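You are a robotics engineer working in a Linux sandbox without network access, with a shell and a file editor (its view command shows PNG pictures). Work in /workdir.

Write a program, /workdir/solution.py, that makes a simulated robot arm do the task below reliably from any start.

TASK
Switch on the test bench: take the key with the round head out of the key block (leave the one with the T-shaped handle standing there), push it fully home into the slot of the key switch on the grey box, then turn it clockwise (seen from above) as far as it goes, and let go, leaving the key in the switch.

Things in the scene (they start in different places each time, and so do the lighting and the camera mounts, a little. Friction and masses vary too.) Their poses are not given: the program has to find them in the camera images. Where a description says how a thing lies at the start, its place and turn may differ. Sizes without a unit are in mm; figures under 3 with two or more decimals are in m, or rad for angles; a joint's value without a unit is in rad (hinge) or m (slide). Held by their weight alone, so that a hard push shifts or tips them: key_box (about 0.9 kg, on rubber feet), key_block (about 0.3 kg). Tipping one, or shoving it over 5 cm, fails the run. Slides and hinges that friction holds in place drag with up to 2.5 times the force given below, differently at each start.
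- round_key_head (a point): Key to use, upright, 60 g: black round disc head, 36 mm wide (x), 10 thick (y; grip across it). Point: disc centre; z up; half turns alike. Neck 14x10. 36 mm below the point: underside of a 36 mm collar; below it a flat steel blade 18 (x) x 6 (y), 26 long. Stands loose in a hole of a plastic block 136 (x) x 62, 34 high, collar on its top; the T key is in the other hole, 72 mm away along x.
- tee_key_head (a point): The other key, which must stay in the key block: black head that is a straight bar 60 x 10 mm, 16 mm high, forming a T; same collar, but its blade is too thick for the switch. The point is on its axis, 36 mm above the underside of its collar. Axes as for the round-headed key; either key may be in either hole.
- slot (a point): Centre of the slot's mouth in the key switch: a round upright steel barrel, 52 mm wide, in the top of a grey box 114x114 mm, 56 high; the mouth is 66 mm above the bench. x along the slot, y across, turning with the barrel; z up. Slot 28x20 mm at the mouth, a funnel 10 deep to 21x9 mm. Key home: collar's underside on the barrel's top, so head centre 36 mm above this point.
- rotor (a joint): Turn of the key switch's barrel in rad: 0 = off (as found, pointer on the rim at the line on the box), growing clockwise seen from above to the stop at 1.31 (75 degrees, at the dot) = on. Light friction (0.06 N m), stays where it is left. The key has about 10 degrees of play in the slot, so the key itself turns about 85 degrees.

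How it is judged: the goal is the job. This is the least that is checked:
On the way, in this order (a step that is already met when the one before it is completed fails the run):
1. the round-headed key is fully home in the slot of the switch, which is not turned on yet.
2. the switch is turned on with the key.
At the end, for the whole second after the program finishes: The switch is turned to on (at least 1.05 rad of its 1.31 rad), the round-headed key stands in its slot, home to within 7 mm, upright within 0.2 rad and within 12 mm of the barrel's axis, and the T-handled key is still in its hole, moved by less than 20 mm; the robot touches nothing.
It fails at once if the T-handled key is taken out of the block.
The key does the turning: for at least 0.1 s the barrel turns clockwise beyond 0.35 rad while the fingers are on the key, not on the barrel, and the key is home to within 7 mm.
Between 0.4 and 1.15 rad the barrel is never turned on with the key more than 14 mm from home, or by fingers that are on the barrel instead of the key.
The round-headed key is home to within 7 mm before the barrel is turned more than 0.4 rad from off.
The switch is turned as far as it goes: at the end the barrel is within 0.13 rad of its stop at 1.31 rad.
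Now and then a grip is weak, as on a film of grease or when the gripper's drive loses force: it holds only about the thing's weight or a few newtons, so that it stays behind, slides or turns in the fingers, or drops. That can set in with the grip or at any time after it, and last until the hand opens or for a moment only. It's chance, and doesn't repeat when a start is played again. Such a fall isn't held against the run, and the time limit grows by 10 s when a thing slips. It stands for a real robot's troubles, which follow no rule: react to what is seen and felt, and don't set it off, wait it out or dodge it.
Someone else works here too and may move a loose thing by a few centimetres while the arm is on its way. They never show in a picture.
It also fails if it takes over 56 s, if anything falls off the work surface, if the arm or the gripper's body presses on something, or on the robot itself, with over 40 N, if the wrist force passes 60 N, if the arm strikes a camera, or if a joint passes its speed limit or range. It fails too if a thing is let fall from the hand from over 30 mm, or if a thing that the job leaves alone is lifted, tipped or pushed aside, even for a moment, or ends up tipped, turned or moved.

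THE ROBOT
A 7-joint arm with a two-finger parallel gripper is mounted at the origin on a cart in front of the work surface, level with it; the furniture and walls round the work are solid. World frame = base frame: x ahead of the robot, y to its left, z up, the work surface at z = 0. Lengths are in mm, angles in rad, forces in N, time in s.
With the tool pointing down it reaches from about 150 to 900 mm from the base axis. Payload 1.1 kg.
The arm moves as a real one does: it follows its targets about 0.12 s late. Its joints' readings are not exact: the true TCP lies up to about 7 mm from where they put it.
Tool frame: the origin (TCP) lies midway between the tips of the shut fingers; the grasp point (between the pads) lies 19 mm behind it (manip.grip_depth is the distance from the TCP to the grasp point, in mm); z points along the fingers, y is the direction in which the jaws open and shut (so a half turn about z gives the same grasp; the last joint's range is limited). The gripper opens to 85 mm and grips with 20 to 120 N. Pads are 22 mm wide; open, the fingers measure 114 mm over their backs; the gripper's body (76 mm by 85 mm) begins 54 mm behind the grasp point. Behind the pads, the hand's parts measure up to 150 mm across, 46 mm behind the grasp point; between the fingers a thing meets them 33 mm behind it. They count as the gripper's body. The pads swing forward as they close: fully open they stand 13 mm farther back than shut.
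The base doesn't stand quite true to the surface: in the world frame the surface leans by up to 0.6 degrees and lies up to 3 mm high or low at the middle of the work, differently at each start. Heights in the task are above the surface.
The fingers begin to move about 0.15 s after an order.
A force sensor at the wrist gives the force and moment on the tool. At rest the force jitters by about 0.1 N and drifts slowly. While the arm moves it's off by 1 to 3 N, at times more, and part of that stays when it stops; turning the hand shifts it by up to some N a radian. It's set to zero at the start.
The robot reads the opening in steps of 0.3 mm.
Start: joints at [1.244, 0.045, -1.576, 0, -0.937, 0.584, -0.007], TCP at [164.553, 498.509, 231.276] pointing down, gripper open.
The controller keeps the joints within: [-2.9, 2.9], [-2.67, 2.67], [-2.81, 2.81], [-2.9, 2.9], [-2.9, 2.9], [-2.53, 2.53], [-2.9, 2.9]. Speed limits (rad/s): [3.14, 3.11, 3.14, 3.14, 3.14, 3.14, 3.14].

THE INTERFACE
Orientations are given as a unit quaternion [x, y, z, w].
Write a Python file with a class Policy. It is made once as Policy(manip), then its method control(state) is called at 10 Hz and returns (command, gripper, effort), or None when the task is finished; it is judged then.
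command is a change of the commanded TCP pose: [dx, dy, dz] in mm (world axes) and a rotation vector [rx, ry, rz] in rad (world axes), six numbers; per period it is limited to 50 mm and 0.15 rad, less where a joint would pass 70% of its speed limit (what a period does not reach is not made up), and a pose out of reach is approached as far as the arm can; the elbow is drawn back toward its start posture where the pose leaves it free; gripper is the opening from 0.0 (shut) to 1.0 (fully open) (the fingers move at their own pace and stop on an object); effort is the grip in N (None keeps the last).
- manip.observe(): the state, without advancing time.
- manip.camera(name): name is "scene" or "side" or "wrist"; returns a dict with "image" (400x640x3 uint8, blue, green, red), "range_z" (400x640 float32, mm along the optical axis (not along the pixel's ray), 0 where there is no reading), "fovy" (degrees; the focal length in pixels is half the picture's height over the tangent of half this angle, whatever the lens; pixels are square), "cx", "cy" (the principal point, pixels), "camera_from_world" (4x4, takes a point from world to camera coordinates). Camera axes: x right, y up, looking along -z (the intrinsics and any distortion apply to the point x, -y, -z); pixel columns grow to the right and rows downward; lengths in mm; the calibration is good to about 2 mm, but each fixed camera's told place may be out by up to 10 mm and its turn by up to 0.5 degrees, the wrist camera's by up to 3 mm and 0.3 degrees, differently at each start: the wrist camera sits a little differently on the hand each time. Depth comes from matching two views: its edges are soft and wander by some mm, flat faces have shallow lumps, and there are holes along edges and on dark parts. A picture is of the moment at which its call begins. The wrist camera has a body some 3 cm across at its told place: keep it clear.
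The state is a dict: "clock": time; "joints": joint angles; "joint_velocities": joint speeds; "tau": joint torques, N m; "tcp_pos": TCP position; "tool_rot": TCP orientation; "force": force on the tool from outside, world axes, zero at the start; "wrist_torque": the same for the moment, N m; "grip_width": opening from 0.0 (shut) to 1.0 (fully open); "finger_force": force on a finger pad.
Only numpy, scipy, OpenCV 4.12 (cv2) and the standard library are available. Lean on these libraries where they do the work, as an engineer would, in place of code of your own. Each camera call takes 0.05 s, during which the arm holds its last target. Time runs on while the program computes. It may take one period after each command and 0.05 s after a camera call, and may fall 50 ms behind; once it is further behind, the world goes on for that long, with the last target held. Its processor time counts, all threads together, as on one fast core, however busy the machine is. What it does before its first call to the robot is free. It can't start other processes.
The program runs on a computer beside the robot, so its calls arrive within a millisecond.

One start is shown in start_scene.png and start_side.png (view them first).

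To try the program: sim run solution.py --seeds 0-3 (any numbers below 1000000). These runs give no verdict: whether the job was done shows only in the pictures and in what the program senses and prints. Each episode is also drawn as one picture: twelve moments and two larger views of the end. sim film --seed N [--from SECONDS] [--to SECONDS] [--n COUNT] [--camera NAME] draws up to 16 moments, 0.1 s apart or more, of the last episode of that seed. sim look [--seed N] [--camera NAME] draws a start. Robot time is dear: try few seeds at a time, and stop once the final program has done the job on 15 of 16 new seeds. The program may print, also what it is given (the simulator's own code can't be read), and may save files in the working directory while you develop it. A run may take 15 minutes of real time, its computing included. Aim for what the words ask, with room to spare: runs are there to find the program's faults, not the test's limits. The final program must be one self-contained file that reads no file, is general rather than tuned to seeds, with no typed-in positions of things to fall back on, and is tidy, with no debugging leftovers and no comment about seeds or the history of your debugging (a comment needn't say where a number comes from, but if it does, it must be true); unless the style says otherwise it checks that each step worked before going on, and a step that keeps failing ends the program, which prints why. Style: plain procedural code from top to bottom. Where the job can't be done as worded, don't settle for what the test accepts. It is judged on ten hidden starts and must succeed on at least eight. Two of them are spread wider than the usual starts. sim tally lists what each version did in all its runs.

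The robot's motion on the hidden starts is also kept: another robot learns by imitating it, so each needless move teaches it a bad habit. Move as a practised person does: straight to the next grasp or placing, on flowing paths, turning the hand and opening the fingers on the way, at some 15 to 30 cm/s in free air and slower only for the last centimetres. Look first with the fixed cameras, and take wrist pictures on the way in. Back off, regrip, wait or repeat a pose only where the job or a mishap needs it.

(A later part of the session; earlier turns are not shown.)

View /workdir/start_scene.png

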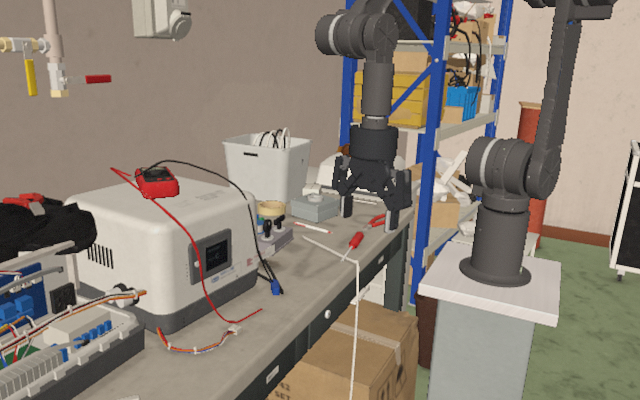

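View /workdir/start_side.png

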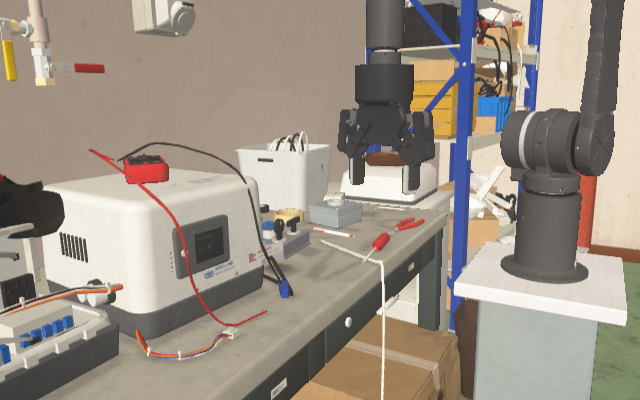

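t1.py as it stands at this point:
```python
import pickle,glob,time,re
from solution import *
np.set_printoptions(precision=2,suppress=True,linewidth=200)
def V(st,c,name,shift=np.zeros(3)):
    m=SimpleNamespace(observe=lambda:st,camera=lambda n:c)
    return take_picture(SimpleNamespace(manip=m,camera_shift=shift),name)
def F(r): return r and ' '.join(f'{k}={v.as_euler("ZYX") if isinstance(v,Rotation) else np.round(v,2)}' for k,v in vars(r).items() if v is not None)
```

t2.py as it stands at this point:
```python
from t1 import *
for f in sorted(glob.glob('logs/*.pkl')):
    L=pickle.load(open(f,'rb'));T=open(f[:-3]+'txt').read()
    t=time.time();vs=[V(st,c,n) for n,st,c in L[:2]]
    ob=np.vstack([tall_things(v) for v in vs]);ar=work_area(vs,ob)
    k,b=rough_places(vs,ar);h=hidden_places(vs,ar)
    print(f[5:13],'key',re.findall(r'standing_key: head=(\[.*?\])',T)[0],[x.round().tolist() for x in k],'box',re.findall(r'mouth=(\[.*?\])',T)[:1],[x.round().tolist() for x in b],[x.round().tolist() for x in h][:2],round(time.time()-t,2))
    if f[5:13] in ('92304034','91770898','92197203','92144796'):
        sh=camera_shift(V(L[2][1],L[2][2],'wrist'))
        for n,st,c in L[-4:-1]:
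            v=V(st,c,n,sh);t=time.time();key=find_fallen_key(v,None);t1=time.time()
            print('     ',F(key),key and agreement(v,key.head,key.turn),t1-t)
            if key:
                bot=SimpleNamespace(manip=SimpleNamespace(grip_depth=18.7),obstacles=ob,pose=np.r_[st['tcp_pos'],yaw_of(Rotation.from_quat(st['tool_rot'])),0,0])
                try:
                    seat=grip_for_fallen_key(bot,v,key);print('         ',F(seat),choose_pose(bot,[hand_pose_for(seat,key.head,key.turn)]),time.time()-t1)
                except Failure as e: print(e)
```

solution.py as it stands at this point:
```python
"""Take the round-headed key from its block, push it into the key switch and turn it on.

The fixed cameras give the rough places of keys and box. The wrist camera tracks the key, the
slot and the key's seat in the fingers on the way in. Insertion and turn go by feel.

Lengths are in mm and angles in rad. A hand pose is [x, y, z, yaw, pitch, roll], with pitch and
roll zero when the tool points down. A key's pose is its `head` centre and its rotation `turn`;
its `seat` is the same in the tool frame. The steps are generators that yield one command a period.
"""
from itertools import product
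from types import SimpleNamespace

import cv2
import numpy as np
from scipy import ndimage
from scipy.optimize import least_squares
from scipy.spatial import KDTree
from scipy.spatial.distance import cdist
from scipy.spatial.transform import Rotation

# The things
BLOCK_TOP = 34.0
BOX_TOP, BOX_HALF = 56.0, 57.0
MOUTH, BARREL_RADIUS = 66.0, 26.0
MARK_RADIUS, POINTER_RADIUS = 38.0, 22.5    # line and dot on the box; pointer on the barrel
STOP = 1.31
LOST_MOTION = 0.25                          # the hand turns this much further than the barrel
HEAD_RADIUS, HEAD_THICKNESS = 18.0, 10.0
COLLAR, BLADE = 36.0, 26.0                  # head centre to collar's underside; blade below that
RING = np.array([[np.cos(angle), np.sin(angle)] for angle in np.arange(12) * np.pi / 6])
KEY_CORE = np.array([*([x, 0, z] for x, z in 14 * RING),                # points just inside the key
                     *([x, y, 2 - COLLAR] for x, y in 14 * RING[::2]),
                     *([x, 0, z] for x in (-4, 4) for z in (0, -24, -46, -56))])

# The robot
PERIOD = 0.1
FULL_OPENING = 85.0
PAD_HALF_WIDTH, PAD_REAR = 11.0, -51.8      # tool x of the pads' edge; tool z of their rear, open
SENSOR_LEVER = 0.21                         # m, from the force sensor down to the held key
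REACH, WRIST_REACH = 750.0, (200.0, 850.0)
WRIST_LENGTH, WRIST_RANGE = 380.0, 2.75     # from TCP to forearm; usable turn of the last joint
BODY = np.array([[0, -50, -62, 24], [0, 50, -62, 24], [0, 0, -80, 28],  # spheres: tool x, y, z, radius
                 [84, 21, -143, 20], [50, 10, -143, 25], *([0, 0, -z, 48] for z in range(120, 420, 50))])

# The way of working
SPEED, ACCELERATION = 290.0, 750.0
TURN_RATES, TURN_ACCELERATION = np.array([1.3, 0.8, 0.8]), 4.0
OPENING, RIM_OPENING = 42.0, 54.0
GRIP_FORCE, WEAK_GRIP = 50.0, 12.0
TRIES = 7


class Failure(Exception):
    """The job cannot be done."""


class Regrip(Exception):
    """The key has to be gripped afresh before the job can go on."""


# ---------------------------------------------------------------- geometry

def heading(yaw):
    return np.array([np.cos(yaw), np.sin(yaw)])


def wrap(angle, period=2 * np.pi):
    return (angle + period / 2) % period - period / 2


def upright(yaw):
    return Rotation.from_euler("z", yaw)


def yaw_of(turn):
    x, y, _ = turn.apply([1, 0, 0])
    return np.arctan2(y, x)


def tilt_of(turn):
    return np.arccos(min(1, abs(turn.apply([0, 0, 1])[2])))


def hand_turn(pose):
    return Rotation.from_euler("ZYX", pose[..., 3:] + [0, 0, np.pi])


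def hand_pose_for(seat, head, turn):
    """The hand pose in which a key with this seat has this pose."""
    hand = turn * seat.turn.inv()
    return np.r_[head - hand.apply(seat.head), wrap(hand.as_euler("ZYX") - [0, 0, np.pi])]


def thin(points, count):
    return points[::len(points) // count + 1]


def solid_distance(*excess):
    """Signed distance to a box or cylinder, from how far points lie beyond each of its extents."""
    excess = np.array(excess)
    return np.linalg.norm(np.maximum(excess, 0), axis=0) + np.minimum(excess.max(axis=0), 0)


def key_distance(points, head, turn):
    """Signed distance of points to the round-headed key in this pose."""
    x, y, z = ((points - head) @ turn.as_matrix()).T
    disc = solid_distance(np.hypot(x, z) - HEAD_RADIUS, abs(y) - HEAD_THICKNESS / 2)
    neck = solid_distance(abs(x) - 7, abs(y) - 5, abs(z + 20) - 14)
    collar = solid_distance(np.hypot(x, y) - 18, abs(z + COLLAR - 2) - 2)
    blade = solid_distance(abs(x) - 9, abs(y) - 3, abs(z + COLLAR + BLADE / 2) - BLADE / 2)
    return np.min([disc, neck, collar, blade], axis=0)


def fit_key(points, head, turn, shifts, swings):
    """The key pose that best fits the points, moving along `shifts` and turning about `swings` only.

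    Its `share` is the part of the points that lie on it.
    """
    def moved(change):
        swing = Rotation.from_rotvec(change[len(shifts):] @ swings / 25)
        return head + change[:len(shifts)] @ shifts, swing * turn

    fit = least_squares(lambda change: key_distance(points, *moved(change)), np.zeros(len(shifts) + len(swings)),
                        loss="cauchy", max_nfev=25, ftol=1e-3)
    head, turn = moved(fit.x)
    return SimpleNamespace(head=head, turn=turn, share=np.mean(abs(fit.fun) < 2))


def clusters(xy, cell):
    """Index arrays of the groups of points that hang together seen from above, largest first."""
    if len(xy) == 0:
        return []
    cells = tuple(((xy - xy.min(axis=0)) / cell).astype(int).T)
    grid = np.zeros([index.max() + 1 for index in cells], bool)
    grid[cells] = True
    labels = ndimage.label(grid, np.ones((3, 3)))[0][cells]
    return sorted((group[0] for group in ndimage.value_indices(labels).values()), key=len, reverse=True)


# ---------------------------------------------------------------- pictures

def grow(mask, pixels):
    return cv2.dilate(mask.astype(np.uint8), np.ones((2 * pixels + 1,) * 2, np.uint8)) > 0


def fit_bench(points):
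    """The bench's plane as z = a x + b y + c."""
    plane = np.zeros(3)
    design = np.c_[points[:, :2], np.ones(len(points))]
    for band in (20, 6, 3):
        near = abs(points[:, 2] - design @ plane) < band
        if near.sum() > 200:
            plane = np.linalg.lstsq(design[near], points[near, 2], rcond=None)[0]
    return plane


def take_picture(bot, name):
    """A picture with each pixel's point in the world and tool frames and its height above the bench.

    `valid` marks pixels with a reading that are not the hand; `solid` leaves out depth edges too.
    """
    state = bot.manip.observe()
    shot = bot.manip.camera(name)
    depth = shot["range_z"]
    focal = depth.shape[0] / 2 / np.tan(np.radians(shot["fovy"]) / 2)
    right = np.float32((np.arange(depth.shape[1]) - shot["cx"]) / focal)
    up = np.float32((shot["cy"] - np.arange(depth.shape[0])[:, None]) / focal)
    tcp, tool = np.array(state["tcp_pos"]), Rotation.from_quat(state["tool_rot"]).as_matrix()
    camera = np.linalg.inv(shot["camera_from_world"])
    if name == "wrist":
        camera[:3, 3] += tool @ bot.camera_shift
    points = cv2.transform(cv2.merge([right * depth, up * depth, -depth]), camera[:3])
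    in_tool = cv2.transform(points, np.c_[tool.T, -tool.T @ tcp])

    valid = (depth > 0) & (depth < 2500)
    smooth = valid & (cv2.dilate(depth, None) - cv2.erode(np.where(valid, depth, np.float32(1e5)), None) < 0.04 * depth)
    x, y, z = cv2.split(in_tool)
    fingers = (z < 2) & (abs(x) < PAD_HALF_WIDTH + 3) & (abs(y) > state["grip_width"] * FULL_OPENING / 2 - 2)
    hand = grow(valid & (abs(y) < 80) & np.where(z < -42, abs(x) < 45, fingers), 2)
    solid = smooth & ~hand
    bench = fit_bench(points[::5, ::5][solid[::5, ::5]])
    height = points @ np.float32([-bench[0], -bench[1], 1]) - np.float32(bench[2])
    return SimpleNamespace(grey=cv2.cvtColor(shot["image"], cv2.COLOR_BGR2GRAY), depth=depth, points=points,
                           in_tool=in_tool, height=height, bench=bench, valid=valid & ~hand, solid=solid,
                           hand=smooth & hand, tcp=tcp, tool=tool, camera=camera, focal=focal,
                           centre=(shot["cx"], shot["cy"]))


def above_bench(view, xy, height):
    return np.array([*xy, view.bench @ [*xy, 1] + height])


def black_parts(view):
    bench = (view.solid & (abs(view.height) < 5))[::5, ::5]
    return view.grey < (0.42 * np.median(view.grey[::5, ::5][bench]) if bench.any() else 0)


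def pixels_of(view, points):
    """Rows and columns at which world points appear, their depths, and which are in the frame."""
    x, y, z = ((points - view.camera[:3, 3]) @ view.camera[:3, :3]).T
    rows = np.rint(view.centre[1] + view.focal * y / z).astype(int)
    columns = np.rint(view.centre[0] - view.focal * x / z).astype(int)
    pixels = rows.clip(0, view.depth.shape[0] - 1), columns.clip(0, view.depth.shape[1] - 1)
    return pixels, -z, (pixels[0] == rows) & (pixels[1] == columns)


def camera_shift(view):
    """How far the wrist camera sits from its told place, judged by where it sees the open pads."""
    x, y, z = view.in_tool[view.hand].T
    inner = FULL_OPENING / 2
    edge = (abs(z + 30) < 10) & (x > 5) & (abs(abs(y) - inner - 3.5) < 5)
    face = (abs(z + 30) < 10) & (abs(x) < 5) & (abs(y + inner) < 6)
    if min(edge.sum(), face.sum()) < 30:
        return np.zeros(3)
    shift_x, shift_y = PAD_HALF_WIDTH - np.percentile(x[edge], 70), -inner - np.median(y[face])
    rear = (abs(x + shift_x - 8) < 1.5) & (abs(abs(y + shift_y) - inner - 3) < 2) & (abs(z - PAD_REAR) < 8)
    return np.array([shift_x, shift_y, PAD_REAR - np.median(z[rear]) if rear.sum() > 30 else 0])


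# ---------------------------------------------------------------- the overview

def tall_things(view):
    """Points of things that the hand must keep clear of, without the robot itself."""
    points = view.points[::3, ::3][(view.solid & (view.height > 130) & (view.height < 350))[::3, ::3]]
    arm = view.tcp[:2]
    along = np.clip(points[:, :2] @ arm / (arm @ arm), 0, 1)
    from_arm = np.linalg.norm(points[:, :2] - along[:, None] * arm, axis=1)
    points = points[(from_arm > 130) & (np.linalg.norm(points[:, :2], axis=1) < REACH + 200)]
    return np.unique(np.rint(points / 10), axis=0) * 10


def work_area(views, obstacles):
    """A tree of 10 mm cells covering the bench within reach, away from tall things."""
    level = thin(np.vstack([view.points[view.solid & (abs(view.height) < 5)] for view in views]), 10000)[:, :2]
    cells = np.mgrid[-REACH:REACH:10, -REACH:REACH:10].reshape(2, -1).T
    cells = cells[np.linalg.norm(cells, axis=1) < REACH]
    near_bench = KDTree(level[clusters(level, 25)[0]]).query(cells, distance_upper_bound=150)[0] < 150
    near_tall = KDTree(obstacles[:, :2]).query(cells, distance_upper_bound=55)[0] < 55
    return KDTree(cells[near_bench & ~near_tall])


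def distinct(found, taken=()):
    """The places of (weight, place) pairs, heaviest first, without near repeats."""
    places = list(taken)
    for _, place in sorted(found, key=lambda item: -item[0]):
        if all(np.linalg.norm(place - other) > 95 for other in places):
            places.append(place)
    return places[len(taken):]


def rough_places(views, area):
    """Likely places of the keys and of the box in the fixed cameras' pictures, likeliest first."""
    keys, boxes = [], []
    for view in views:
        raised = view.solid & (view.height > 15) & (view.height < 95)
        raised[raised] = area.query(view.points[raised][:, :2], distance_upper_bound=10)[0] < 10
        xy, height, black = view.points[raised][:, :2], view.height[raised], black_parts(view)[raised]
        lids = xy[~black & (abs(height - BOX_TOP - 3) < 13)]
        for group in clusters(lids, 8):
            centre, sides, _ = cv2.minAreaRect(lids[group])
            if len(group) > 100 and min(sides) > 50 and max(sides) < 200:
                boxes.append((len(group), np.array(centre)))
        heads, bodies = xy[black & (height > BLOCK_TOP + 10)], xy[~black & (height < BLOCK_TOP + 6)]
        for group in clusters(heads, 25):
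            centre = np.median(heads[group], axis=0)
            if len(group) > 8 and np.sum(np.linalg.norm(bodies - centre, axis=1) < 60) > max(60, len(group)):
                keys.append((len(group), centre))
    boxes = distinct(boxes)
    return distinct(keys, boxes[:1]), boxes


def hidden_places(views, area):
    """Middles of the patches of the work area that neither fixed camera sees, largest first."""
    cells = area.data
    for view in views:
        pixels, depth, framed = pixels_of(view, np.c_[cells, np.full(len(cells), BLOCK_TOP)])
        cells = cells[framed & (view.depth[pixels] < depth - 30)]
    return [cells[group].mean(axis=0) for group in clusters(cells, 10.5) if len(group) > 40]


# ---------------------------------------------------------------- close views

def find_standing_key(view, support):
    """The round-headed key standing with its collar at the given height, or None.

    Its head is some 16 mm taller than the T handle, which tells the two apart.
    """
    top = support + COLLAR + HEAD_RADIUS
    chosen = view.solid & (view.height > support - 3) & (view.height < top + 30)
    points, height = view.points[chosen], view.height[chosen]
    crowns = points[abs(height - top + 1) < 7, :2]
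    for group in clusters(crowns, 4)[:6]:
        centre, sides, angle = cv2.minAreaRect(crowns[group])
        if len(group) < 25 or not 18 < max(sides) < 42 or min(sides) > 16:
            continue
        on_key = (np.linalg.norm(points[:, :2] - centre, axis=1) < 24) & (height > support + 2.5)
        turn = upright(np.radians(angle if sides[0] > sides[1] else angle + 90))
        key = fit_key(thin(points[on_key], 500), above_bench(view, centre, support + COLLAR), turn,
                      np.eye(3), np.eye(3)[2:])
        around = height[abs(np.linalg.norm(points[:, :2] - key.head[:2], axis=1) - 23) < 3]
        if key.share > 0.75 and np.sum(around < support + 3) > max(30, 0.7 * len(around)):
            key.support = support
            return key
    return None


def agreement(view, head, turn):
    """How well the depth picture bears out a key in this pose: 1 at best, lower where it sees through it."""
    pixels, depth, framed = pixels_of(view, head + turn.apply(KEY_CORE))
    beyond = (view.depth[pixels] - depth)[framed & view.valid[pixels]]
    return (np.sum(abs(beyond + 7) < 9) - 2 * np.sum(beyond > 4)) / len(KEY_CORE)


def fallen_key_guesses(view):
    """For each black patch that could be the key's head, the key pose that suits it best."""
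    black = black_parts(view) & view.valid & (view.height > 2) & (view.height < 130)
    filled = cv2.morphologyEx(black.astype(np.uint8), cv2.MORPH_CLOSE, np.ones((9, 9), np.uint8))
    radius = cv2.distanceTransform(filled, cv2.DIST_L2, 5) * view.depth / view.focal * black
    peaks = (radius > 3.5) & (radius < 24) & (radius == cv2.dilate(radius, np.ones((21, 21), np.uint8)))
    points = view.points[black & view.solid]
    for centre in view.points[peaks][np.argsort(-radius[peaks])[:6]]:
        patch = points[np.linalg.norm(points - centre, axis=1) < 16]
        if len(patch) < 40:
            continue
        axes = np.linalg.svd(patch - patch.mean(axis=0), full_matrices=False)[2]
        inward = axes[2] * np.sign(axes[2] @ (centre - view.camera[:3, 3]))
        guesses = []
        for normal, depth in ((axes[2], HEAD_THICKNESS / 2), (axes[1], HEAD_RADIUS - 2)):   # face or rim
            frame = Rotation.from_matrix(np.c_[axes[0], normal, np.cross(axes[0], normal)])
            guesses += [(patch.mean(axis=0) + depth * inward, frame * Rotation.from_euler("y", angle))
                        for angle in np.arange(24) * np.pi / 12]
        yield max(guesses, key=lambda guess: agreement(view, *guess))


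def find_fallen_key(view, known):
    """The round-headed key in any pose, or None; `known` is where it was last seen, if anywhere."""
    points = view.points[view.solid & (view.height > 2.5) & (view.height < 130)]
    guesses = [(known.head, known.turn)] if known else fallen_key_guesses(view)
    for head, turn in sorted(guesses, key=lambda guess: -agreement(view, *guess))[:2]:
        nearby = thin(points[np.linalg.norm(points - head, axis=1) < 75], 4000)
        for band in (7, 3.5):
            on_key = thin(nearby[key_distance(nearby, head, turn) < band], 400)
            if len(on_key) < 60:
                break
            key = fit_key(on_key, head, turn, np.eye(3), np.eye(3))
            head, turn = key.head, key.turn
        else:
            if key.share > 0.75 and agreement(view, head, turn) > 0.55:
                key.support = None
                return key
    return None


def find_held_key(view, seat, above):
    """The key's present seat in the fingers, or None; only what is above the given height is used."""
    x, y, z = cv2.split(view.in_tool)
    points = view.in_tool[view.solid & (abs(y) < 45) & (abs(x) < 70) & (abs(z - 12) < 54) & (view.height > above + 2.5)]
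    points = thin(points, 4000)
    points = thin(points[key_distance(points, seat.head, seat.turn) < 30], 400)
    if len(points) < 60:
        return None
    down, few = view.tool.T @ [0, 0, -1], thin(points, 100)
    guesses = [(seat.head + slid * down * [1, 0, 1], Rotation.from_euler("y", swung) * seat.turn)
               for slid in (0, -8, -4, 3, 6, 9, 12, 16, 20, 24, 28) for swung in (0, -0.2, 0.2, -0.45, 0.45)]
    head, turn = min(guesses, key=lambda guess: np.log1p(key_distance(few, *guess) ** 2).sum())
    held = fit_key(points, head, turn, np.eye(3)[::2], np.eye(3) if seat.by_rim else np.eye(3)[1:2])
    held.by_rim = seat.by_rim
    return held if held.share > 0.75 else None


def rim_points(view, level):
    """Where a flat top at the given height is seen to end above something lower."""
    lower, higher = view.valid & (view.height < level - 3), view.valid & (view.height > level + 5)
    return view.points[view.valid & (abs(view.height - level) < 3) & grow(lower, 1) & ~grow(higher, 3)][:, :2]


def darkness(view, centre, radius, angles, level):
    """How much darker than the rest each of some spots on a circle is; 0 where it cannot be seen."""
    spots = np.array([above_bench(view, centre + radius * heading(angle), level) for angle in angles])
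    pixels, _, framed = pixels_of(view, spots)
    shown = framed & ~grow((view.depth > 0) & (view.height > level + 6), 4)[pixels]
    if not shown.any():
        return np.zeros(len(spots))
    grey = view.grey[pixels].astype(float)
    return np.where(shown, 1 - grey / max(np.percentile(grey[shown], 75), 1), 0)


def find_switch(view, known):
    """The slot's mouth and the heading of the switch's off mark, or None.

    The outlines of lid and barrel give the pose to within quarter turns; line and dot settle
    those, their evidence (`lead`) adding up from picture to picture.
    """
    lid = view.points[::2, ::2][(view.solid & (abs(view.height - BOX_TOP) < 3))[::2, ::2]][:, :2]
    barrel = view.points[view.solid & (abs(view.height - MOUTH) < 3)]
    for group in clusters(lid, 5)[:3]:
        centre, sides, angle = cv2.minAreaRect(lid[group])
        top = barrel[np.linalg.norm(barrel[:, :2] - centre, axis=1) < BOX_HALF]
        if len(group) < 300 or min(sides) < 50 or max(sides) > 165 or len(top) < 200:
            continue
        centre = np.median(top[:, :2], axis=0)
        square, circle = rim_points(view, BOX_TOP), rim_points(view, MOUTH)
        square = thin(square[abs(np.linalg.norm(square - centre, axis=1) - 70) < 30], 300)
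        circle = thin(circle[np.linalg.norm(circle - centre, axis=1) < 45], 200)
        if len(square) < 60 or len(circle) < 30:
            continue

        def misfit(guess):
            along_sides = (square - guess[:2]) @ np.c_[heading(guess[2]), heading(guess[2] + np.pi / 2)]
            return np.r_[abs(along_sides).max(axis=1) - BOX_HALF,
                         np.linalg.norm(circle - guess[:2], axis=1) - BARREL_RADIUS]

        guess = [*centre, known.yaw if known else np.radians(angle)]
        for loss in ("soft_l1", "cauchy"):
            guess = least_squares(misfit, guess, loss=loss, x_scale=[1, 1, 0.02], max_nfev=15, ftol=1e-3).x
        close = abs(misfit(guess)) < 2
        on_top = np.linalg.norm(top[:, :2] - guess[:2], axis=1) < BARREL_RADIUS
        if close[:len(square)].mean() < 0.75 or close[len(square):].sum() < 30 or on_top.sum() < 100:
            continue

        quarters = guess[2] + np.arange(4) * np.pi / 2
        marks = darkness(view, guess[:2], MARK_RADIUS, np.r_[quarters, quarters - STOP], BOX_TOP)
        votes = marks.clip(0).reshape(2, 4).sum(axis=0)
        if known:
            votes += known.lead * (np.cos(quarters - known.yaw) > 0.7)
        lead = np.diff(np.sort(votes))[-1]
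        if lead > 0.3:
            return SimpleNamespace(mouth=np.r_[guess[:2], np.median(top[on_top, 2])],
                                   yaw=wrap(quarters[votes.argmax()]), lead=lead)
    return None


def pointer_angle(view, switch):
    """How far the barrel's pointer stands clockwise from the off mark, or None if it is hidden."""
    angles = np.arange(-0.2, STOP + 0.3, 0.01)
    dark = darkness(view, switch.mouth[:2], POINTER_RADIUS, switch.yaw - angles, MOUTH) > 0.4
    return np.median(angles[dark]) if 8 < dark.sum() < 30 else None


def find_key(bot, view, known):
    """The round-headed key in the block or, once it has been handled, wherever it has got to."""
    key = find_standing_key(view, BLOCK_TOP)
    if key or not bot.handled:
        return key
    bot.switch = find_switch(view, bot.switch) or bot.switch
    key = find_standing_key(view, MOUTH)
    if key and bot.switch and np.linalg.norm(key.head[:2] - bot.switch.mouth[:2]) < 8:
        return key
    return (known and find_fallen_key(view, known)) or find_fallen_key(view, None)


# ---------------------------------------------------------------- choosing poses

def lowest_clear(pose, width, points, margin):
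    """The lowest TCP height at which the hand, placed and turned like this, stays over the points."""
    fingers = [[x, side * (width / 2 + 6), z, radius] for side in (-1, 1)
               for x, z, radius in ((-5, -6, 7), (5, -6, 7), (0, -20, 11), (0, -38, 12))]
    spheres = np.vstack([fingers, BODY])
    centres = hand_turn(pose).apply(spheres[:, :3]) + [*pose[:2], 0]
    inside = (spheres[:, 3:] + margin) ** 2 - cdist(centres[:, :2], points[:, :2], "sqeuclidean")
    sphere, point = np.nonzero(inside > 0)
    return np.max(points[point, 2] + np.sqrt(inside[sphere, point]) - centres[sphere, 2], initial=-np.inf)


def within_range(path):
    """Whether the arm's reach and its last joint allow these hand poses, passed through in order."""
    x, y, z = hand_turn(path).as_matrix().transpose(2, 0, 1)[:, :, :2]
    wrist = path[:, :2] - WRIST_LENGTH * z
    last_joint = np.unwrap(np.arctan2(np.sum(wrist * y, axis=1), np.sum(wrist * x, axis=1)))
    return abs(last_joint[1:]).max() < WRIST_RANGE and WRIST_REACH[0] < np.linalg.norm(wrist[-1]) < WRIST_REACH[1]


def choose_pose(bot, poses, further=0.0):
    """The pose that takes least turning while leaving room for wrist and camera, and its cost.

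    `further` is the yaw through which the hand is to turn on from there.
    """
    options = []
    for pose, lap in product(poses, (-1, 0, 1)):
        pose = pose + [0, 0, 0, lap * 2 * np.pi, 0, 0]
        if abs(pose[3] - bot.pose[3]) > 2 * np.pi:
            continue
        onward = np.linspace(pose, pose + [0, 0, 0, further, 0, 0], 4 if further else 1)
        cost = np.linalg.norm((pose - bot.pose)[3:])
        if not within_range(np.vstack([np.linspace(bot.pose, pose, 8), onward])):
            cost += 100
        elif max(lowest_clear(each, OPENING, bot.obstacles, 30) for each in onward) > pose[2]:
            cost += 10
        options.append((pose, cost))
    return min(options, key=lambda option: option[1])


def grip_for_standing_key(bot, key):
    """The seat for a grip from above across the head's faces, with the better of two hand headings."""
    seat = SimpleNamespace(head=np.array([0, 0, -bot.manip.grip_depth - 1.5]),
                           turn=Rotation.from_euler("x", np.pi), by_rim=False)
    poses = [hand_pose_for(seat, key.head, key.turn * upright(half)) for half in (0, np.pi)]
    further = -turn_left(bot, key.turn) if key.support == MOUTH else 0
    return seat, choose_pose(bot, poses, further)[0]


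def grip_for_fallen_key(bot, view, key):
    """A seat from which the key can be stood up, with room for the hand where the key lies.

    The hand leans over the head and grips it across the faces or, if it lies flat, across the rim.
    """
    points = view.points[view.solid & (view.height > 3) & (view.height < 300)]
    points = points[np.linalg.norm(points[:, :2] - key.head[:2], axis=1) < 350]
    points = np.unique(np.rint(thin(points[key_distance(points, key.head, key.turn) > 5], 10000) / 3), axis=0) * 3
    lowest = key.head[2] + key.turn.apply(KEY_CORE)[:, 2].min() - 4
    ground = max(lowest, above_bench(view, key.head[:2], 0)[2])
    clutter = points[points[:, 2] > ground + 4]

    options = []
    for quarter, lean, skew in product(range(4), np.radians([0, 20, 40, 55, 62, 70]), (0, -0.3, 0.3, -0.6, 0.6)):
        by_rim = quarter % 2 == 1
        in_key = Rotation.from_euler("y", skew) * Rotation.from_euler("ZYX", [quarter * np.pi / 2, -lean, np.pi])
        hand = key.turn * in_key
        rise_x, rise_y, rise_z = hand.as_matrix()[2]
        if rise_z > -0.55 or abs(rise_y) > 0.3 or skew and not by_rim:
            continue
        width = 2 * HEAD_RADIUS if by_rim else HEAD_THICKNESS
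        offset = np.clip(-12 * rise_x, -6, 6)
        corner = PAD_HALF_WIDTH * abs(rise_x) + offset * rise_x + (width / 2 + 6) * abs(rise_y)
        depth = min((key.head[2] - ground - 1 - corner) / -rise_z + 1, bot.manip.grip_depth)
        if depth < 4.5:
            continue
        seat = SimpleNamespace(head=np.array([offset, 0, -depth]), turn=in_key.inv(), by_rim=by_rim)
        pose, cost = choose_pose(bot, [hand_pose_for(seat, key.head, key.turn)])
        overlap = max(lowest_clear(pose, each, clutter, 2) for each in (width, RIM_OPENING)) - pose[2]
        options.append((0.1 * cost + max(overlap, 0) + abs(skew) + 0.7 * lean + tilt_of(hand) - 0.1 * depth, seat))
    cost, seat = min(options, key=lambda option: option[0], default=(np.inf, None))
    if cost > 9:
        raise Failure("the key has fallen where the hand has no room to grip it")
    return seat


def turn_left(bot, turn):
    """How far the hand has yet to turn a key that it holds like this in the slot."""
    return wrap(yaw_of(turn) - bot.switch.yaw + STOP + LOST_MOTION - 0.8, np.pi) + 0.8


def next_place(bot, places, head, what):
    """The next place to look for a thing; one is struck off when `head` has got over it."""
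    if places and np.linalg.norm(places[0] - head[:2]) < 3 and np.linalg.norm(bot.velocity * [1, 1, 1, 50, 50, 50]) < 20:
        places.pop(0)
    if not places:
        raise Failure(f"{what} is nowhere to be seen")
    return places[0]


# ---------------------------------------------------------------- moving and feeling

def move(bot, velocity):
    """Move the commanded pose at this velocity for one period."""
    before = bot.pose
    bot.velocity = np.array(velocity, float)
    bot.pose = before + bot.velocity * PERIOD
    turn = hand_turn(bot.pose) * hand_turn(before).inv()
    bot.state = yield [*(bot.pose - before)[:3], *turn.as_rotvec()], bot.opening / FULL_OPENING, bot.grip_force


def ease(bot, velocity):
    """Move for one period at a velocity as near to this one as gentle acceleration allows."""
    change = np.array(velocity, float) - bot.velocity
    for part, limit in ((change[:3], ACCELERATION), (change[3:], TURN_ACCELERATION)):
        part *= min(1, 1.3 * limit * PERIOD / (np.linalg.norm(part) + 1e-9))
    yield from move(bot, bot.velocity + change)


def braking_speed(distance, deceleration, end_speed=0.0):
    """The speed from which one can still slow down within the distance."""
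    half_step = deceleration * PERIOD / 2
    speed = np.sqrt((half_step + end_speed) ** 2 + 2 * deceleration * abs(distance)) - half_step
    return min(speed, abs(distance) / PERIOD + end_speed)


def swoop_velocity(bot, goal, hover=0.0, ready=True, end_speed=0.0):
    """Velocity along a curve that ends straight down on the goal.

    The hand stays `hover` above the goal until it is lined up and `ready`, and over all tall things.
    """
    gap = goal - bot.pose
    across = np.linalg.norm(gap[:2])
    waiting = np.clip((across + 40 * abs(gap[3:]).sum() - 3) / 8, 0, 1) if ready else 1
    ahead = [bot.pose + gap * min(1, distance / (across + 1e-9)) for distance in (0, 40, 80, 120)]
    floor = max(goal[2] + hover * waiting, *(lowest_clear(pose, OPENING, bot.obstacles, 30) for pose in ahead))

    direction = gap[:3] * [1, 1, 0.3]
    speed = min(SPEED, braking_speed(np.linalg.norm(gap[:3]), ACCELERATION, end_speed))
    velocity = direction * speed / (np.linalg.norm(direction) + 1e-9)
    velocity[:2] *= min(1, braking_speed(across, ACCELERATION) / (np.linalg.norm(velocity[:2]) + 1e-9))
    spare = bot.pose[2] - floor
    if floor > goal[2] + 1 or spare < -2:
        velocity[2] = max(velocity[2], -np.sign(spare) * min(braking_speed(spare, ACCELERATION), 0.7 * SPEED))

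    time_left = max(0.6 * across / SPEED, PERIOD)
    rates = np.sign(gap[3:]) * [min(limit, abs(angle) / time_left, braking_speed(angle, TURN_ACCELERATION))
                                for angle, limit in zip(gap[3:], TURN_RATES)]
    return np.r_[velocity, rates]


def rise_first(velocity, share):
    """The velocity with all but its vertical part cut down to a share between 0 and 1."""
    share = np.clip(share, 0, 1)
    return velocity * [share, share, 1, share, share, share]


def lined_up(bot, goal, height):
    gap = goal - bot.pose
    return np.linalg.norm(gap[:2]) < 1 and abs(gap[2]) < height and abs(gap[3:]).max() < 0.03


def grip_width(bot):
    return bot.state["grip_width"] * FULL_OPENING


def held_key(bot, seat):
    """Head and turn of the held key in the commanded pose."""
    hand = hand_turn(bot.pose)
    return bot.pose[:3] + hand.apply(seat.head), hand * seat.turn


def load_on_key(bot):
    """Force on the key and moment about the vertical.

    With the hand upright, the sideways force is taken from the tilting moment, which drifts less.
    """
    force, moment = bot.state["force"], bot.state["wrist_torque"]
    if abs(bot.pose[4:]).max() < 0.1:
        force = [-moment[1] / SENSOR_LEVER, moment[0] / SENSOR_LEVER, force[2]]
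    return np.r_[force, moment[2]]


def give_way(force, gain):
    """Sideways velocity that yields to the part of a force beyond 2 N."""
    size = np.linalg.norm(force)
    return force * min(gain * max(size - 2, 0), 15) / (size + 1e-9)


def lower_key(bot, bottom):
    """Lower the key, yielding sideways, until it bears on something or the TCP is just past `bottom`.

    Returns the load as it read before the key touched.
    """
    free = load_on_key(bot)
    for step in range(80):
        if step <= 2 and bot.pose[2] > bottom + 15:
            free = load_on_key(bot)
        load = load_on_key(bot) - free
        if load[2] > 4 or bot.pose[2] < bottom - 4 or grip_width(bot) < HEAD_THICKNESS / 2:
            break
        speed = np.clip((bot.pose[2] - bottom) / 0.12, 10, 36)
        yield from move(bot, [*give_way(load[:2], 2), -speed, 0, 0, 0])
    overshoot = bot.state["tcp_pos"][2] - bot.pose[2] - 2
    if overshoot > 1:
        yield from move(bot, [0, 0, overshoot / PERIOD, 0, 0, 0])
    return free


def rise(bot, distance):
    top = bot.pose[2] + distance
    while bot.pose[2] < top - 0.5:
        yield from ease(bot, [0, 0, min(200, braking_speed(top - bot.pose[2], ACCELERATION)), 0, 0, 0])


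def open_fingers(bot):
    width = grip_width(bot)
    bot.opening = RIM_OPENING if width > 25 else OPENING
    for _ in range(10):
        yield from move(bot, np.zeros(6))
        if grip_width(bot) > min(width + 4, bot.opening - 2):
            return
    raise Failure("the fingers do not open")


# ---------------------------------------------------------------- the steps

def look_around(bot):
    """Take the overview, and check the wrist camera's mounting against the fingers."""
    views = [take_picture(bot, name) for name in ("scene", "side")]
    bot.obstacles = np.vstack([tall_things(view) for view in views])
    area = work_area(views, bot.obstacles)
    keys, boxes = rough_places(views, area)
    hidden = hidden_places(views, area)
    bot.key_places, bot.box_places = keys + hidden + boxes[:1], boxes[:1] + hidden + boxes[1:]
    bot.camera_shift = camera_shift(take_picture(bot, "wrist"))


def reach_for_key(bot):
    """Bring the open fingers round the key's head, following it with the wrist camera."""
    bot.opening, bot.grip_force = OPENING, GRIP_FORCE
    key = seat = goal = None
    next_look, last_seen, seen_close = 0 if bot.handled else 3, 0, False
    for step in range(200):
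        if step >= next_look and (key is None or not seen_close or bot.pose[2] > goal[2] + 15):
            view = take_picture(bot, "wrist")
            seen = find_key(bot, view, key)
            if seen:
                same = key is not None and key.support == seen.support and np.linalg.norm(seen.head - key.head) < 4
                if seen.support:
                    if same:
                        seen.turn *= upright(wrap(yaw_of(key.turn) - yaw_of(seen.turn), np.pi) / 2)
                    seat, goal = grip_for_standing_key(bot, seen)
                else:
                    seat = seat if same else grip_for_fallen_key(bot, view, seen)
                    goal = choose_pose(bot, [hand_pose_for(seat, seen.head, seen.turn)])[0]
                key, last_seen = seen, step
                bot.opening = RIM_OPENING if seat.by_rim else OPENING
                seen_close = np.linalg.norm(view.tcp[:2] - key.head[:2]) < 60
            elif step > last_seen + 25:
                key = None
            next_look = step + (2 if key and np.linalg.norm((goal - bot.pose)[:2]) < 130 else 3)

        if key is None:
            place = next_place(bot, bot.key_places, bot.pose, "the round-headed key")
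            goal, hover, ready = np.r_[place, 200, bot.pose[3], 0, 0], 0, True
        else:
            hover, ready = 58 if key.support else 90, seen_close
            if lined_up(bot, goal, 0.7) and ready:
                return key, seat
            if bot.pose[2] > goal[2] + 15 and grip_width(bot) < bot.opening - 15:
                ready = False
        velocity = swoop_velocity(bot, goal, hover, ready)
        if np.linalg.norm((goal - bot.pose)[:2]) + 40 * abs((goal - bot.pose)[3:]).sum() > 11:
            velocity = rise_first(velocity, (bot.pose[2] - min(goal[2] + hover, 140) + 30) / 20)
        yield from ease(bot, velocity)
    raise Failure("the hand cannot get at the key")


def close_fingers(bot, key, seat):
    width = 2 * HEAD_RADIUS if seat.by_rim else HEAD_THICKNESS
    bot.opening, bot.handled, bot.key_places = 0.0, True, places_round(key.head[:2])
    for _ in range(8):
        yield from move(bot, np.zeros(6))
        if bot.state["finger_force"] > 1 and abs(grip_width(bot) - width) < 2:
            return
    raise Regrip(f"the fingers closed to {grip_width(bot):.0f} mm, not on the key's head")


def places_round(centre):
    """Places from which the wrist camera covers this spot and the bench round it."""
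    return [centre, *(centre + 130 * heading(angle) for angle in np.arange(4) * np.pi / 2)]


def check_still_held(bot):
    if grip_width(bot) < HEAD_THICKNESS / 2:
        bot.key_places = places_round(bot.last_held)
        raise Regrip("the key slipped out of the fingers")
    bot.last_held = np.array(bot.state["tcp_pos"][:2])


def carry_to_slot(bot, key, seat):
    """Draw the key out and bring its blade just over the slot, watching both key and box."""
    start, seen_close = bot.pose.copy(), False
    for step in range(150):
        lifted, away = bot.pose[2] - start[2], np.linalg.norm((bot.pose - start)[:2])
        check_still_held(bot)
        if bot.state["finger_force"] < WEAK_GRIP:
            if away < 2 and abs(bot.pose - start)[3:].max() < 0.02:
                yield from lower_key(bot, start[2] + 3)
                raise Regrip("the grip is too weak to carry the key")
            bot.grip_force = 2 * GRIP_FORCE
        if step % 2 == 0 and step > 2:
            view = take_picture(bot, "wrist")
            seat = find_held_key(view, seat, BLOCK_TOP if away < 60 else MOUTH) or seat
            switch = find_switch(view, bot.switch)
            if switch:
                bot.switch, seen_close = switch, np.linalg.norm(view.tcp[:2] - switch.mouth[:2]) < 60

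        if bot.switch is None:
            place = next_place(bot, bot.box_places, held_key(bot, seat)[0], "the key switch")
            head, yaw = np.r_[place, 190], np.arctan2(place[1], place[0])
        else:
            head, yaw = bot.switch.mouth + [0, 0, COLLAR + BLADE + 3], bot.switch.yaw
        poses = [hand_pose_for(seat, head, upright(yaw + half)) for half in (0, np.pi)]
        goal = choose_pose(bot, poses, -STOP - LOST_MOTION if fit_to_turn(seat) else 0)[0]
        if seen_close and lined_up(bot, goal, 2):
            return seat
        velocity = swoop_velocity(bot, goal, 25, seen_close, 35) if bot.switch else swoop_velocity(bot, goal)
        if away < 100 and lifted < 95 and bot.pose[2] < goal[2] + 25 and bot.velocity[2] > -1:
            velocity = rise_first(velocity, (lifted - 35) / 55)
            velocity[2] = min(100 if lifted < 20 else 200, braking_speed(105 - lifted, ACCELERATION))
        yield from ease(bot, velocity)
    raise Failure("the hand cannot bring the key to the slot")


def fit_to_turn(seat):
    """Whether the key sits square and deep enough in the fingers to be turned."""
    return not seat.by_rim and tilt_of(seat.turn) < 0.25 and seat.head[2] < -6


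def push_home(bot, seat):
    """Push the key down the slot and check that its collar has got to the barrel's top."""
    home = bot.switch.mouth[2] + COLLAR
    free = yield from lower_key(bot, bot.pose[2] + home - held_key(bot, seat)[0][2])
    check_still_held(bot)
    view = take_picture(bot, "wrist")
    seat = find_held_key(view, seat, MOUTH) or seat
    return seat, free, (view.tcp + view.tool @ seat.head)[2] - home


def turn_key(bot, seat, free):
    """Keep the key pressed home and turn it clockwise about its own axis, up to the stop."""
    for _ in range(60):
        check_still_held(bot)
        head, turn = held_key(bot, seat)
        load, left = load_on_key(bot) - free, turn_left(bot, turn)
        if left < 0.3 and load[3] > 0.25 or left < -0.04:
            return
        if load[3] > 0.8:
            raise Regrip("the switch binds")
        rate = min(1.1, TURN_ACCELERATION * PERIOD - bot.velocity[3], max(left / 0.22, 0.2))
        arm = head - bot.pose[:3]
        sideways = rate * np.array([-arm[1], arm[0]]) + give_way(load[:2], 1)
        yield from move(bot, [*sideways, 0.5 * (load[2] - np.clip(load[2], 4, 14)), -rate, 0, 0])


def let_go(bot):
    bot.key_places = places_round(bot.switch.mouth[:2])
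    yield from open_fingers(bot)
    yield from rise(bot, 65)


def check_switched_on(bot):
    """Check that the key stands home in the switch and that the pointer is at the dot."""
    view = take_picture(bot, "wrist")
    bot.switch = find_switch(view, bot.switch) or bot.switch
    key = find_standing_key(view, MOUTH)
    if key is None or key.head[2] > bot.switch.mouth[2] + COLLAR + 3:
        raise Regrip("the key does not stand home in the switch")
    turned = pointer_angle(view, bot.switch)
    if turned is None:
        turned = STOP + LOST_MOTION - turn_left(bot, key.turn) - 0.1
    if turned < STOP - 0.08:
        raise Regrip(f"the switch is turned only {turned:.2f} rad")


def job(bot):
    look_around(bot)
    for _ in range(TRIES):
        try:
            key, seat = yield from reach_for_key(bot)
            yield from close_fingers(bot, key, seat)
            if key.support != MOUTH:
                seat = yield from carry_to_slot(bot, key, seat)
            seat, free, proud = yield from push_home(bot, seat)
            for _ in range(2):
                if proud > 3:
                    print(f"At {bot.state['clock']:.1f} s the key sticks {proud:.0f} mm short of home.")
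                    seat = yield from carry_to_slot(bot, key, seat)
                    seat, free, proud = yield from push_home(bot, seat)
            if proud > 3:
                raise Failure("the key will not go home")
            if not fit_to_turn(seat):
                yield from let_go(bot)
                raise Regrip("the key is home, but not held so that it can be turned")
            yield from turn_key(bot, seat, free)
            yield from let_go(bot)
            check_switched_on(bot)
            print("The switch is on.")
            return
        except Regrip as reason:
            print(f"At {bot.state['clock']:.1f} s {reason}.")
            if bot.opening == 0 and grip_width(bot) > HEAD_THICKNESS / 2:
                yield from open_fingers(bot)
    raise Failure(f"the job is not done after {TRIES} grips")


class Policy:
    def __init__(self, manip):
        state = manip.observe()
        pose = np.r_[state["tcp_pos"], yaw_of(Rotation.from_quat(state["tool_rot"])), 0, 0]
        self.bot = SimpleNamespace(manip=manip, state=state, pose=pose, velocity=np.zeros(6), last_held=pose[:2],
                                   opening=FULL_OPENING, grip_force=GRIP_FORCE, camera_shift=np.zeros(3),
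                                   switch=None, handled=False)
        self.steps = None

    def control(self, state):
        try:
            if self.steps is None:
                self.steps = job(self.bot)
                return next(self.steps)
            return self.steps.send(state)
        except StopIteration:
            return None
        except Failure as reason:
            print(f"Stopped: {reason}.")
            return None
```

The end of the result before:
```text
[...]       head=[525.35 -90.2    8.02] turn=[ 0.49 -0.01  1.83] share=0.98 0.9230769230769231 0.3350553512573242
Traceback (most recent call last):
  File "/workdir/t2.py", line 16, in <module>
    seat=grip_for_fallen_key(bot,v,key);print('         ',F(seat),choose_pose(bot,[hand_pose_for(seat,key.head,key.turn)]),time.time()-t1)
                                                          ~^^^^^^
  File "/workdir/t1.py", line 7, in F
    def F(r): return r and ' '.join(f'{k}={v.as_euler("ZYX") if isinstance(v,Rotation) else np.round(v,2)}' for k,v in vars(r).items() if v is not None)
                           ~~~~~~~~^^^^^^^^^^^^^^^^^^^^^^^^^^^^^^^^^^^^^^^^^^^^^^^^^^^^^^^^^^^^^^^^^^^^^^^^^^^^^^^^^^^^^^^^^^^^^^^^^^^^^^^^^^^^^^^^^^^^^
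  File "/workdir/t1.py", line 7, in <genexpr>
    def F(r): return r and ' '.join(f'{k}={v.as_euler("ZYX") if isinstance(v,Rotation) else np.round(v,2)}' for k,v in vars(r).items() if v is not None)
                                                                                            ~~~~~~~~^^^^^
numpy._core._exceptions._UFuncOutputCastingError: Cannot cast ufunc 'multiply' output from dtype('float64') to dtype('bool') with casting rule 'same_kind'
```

```bash
cd /workdir; python3 - <<'E'
s=open('solution.py').read()
def rep(a,b):
    global s
    assert s.count(a)==1,a
    s=s.replace(a,b)
def between(a,b,new):
    global s
    i=s.index(a);j=s.index(b,i);s=s[:i]+new+s[j:]
between('def agreement(','def fallen_key_guesses','''def agreement(view, head, turns):
    """How well the depth picture bears out a key turned in each of these ways about this head.

    It is 1 at best, and low where the camera sees past the place where the key would be.
    """
    core = head + KEY_CORE @ turns.inv().as_matrix()
    pixels, depth, framed = pixels_of(view, core.reshape(-1, 3))
    beyond = view.depth[pixels] - depth
    votes = (framed & view.valid[pixels]) * ((abs(beyond + 7) < 9) - 2 * (beyond > 4))
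    return votes.reshape(core.shape[:-1]).mean(axis=-1)


''')
between('        guesses = []\n        for normal','\n\ndef find_fallen_key','''        for normal, depth in ((axes[2], HEAD_THICKNESS / 2), (axes[1], HEAD_RADIUS - 2)):   # face or rim
            head = patch.mean(axis=0) + depth * inward
            frame = Rotation.from_matrix(np.c_[axes[0], normal, np.cross(axes[0], normal)])
            turns = frame * Rotation.from_euler("y", np.arange(24) * np.pi / 12)
            scores = agreement(view, head, turns)
            if scores.max() > 0.2:
                yield head, turns[int(scores.argmax())]
''')
rep('"""For each black patch that could be the key\'s head, the key pose that suits it best."""','"""Key poses that suit the black patches that could be the face or the rim of its head."""')
between('    fingers = [[x, side','    centres =','''    spheres = np.vstack([BODY, *((FINGER + [0, width / 2, 0, 0]) * [1, side, 1, 1] for side in (-1, 1))])
''')
rep('''BODY = np.array([[0, -50, -62, 24], [0, 50, -62, 24], [0, 0, -80, 28],  # spheres: tool x, y, z, radius
''','''# The hand as spheres (tool x, y, z, radius); a finger's y is measured from the face of its pad
FINGER = np.array([[-8, 3.5, -4.5, 3.5], [0, 3.5, -4.5, 3.5], [8, 3.5, -4.5, 3.5], [0, 10, -7, 5],
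                   [-7, 4, -12, 5], [7, 4, -12, 5], [0, 6, -23, 11], [0, 6, -40, 12]])
BODY = np.array([[0, -50, -62, 24], [0, 50, -62, 24], [0, 0, -80, 28],
''')
between('    points = view.points[view.solid & (view.height > 3) & (view.height < 300)]','    options = []','''    distance = np.linalg.norm(view.points[..., :2] - key.head[:2], axis=2)
    points = view.points[view.solid & (view.height > 3) & (view.height < 300) & (distance < 350)]
    points = points[key_distance(points, key.head, key.turn) > 4]
    close = np.linalg.norm(points[:, :2] - key.head[:2], axis=1) < 50
    bench = [above_bench(view, key.head[:2] + xy, 0.5) for xy in np.mgrid[-45:46:3, -45:46:3].reshape(2, -1).T]
    around = np.vstack([thin(points[close], 1500), thin(points[~close], 1500), bench])

''')
between('        width = 2 * HEAD_RADIUS if by_rim else HEAD_THICKNESS\n        offset','    return seat\n\n\ndef turn_left','''        seat = SimpleNamespace(head=np.array([np.clip(-12 * rise_x, -6, 6), 0, -bot.manip.grip_depth]),
                               turn=in_key.inv(), by_rim=by_rim)
        for _ in range(4):      # draw the hand back along its axis until it is clear
            pose = hand_pose_for(seat, key.head, key.turn)
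            overlap = max(lowest_clear(pose, width, around, 1) for width in (gripped_width(seat), RIM_OPENING)) - pose[2]
            if overlap < 0.3 or seat.head[2] > 0:
                break
            seat.head[2] -= overlap / rise_z
        turning = choose_pose(bot, [pose])[1]
        if overlap < 0.3 and seat.head[2] < -2 and turning < 10:
            options.append((0.1 * turning + abs(skew) + 0.7 * lean + tilt_of(hand) - 6 / seat.head[2], seat))
    if not options:
        raise Failure("the key has fallen where the hand has no room to grip it")
    return min(options, key=lambda option: option[0])[1]
''')
rep('''option[0])[1]
    return seat
''','''option[0])[1]


def gripped_width(seat):
    return 2 * HEAD_RADIUS if seat.by_rim else HEAD_THICKNESS
''')
rep('''    width = 2 * HEAD_RADIUS if seat.by_rim else HEAD_THICKNESS
''','')
rep("abs(grip_width(bot) - width) < 2","abs(grip_width(bot) - gripped_width(seat)) < 2")
open('solution.py','w').write(s)
E
sed -i 's/np.round(v,2)/np.round(v*1.0,2)/' t1.py devtail.py; sed -i 's/^    print(f\[5:13\]/    0 and print(f[5:13]/' t2.py; OMP_NUM_THREADS=1 python3 t2.py
```

```text
      None None 0.15259957313537598
      None None 0.12909698486328125
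      head=[ 546.79 -140.47   60.  ] turn=[-0.14  0.    1.83] share=0.94 1.0 0.0745382308959961
          head=[  6.     0.   -11.31] turn=[-2.14 -0.19 -1.86] by_rim=1.0 (array([ 553.42, -131.47,   53.76,   -2.38,    0.56,   -0.18]), np.float64(2.740634318288519)) 0.1933448314666748
      None None 0.24399423599243164
      None None 0.1817162036895752
      None None 0.32085251808166504
      head=[ 511.84 -198.11   52.51] turn=[-1.41 -1.35  1.34] share=0.81 0.7692307692307693 0.1765754222869873
the key has fallen where the hand has no room to grip it
      None None 0.19140386581420898
      None None 0.1608264446258545
      head=[605.44  63.12  17.18] turn=[ 0.93  0.89 -0.15] share=0.85 0.7692307692307693 0.22528433799743652
the key has fallen where the hand has no room to grip it
      head=[590.49  40.68  20.64] turn=[ 1.24 -1.27 -0.27] share=0.78 0.6923076923076923 0.12302112579345703
the key has fallen where the hand has no room to grip it
      head=[586.55  34.09  17.65] turn=[ 1.25 -1.19 -0.29] share=0.85 0.7692307692307693 0.12114071846008301
the key has fallen where the hand has no room to grip it
```

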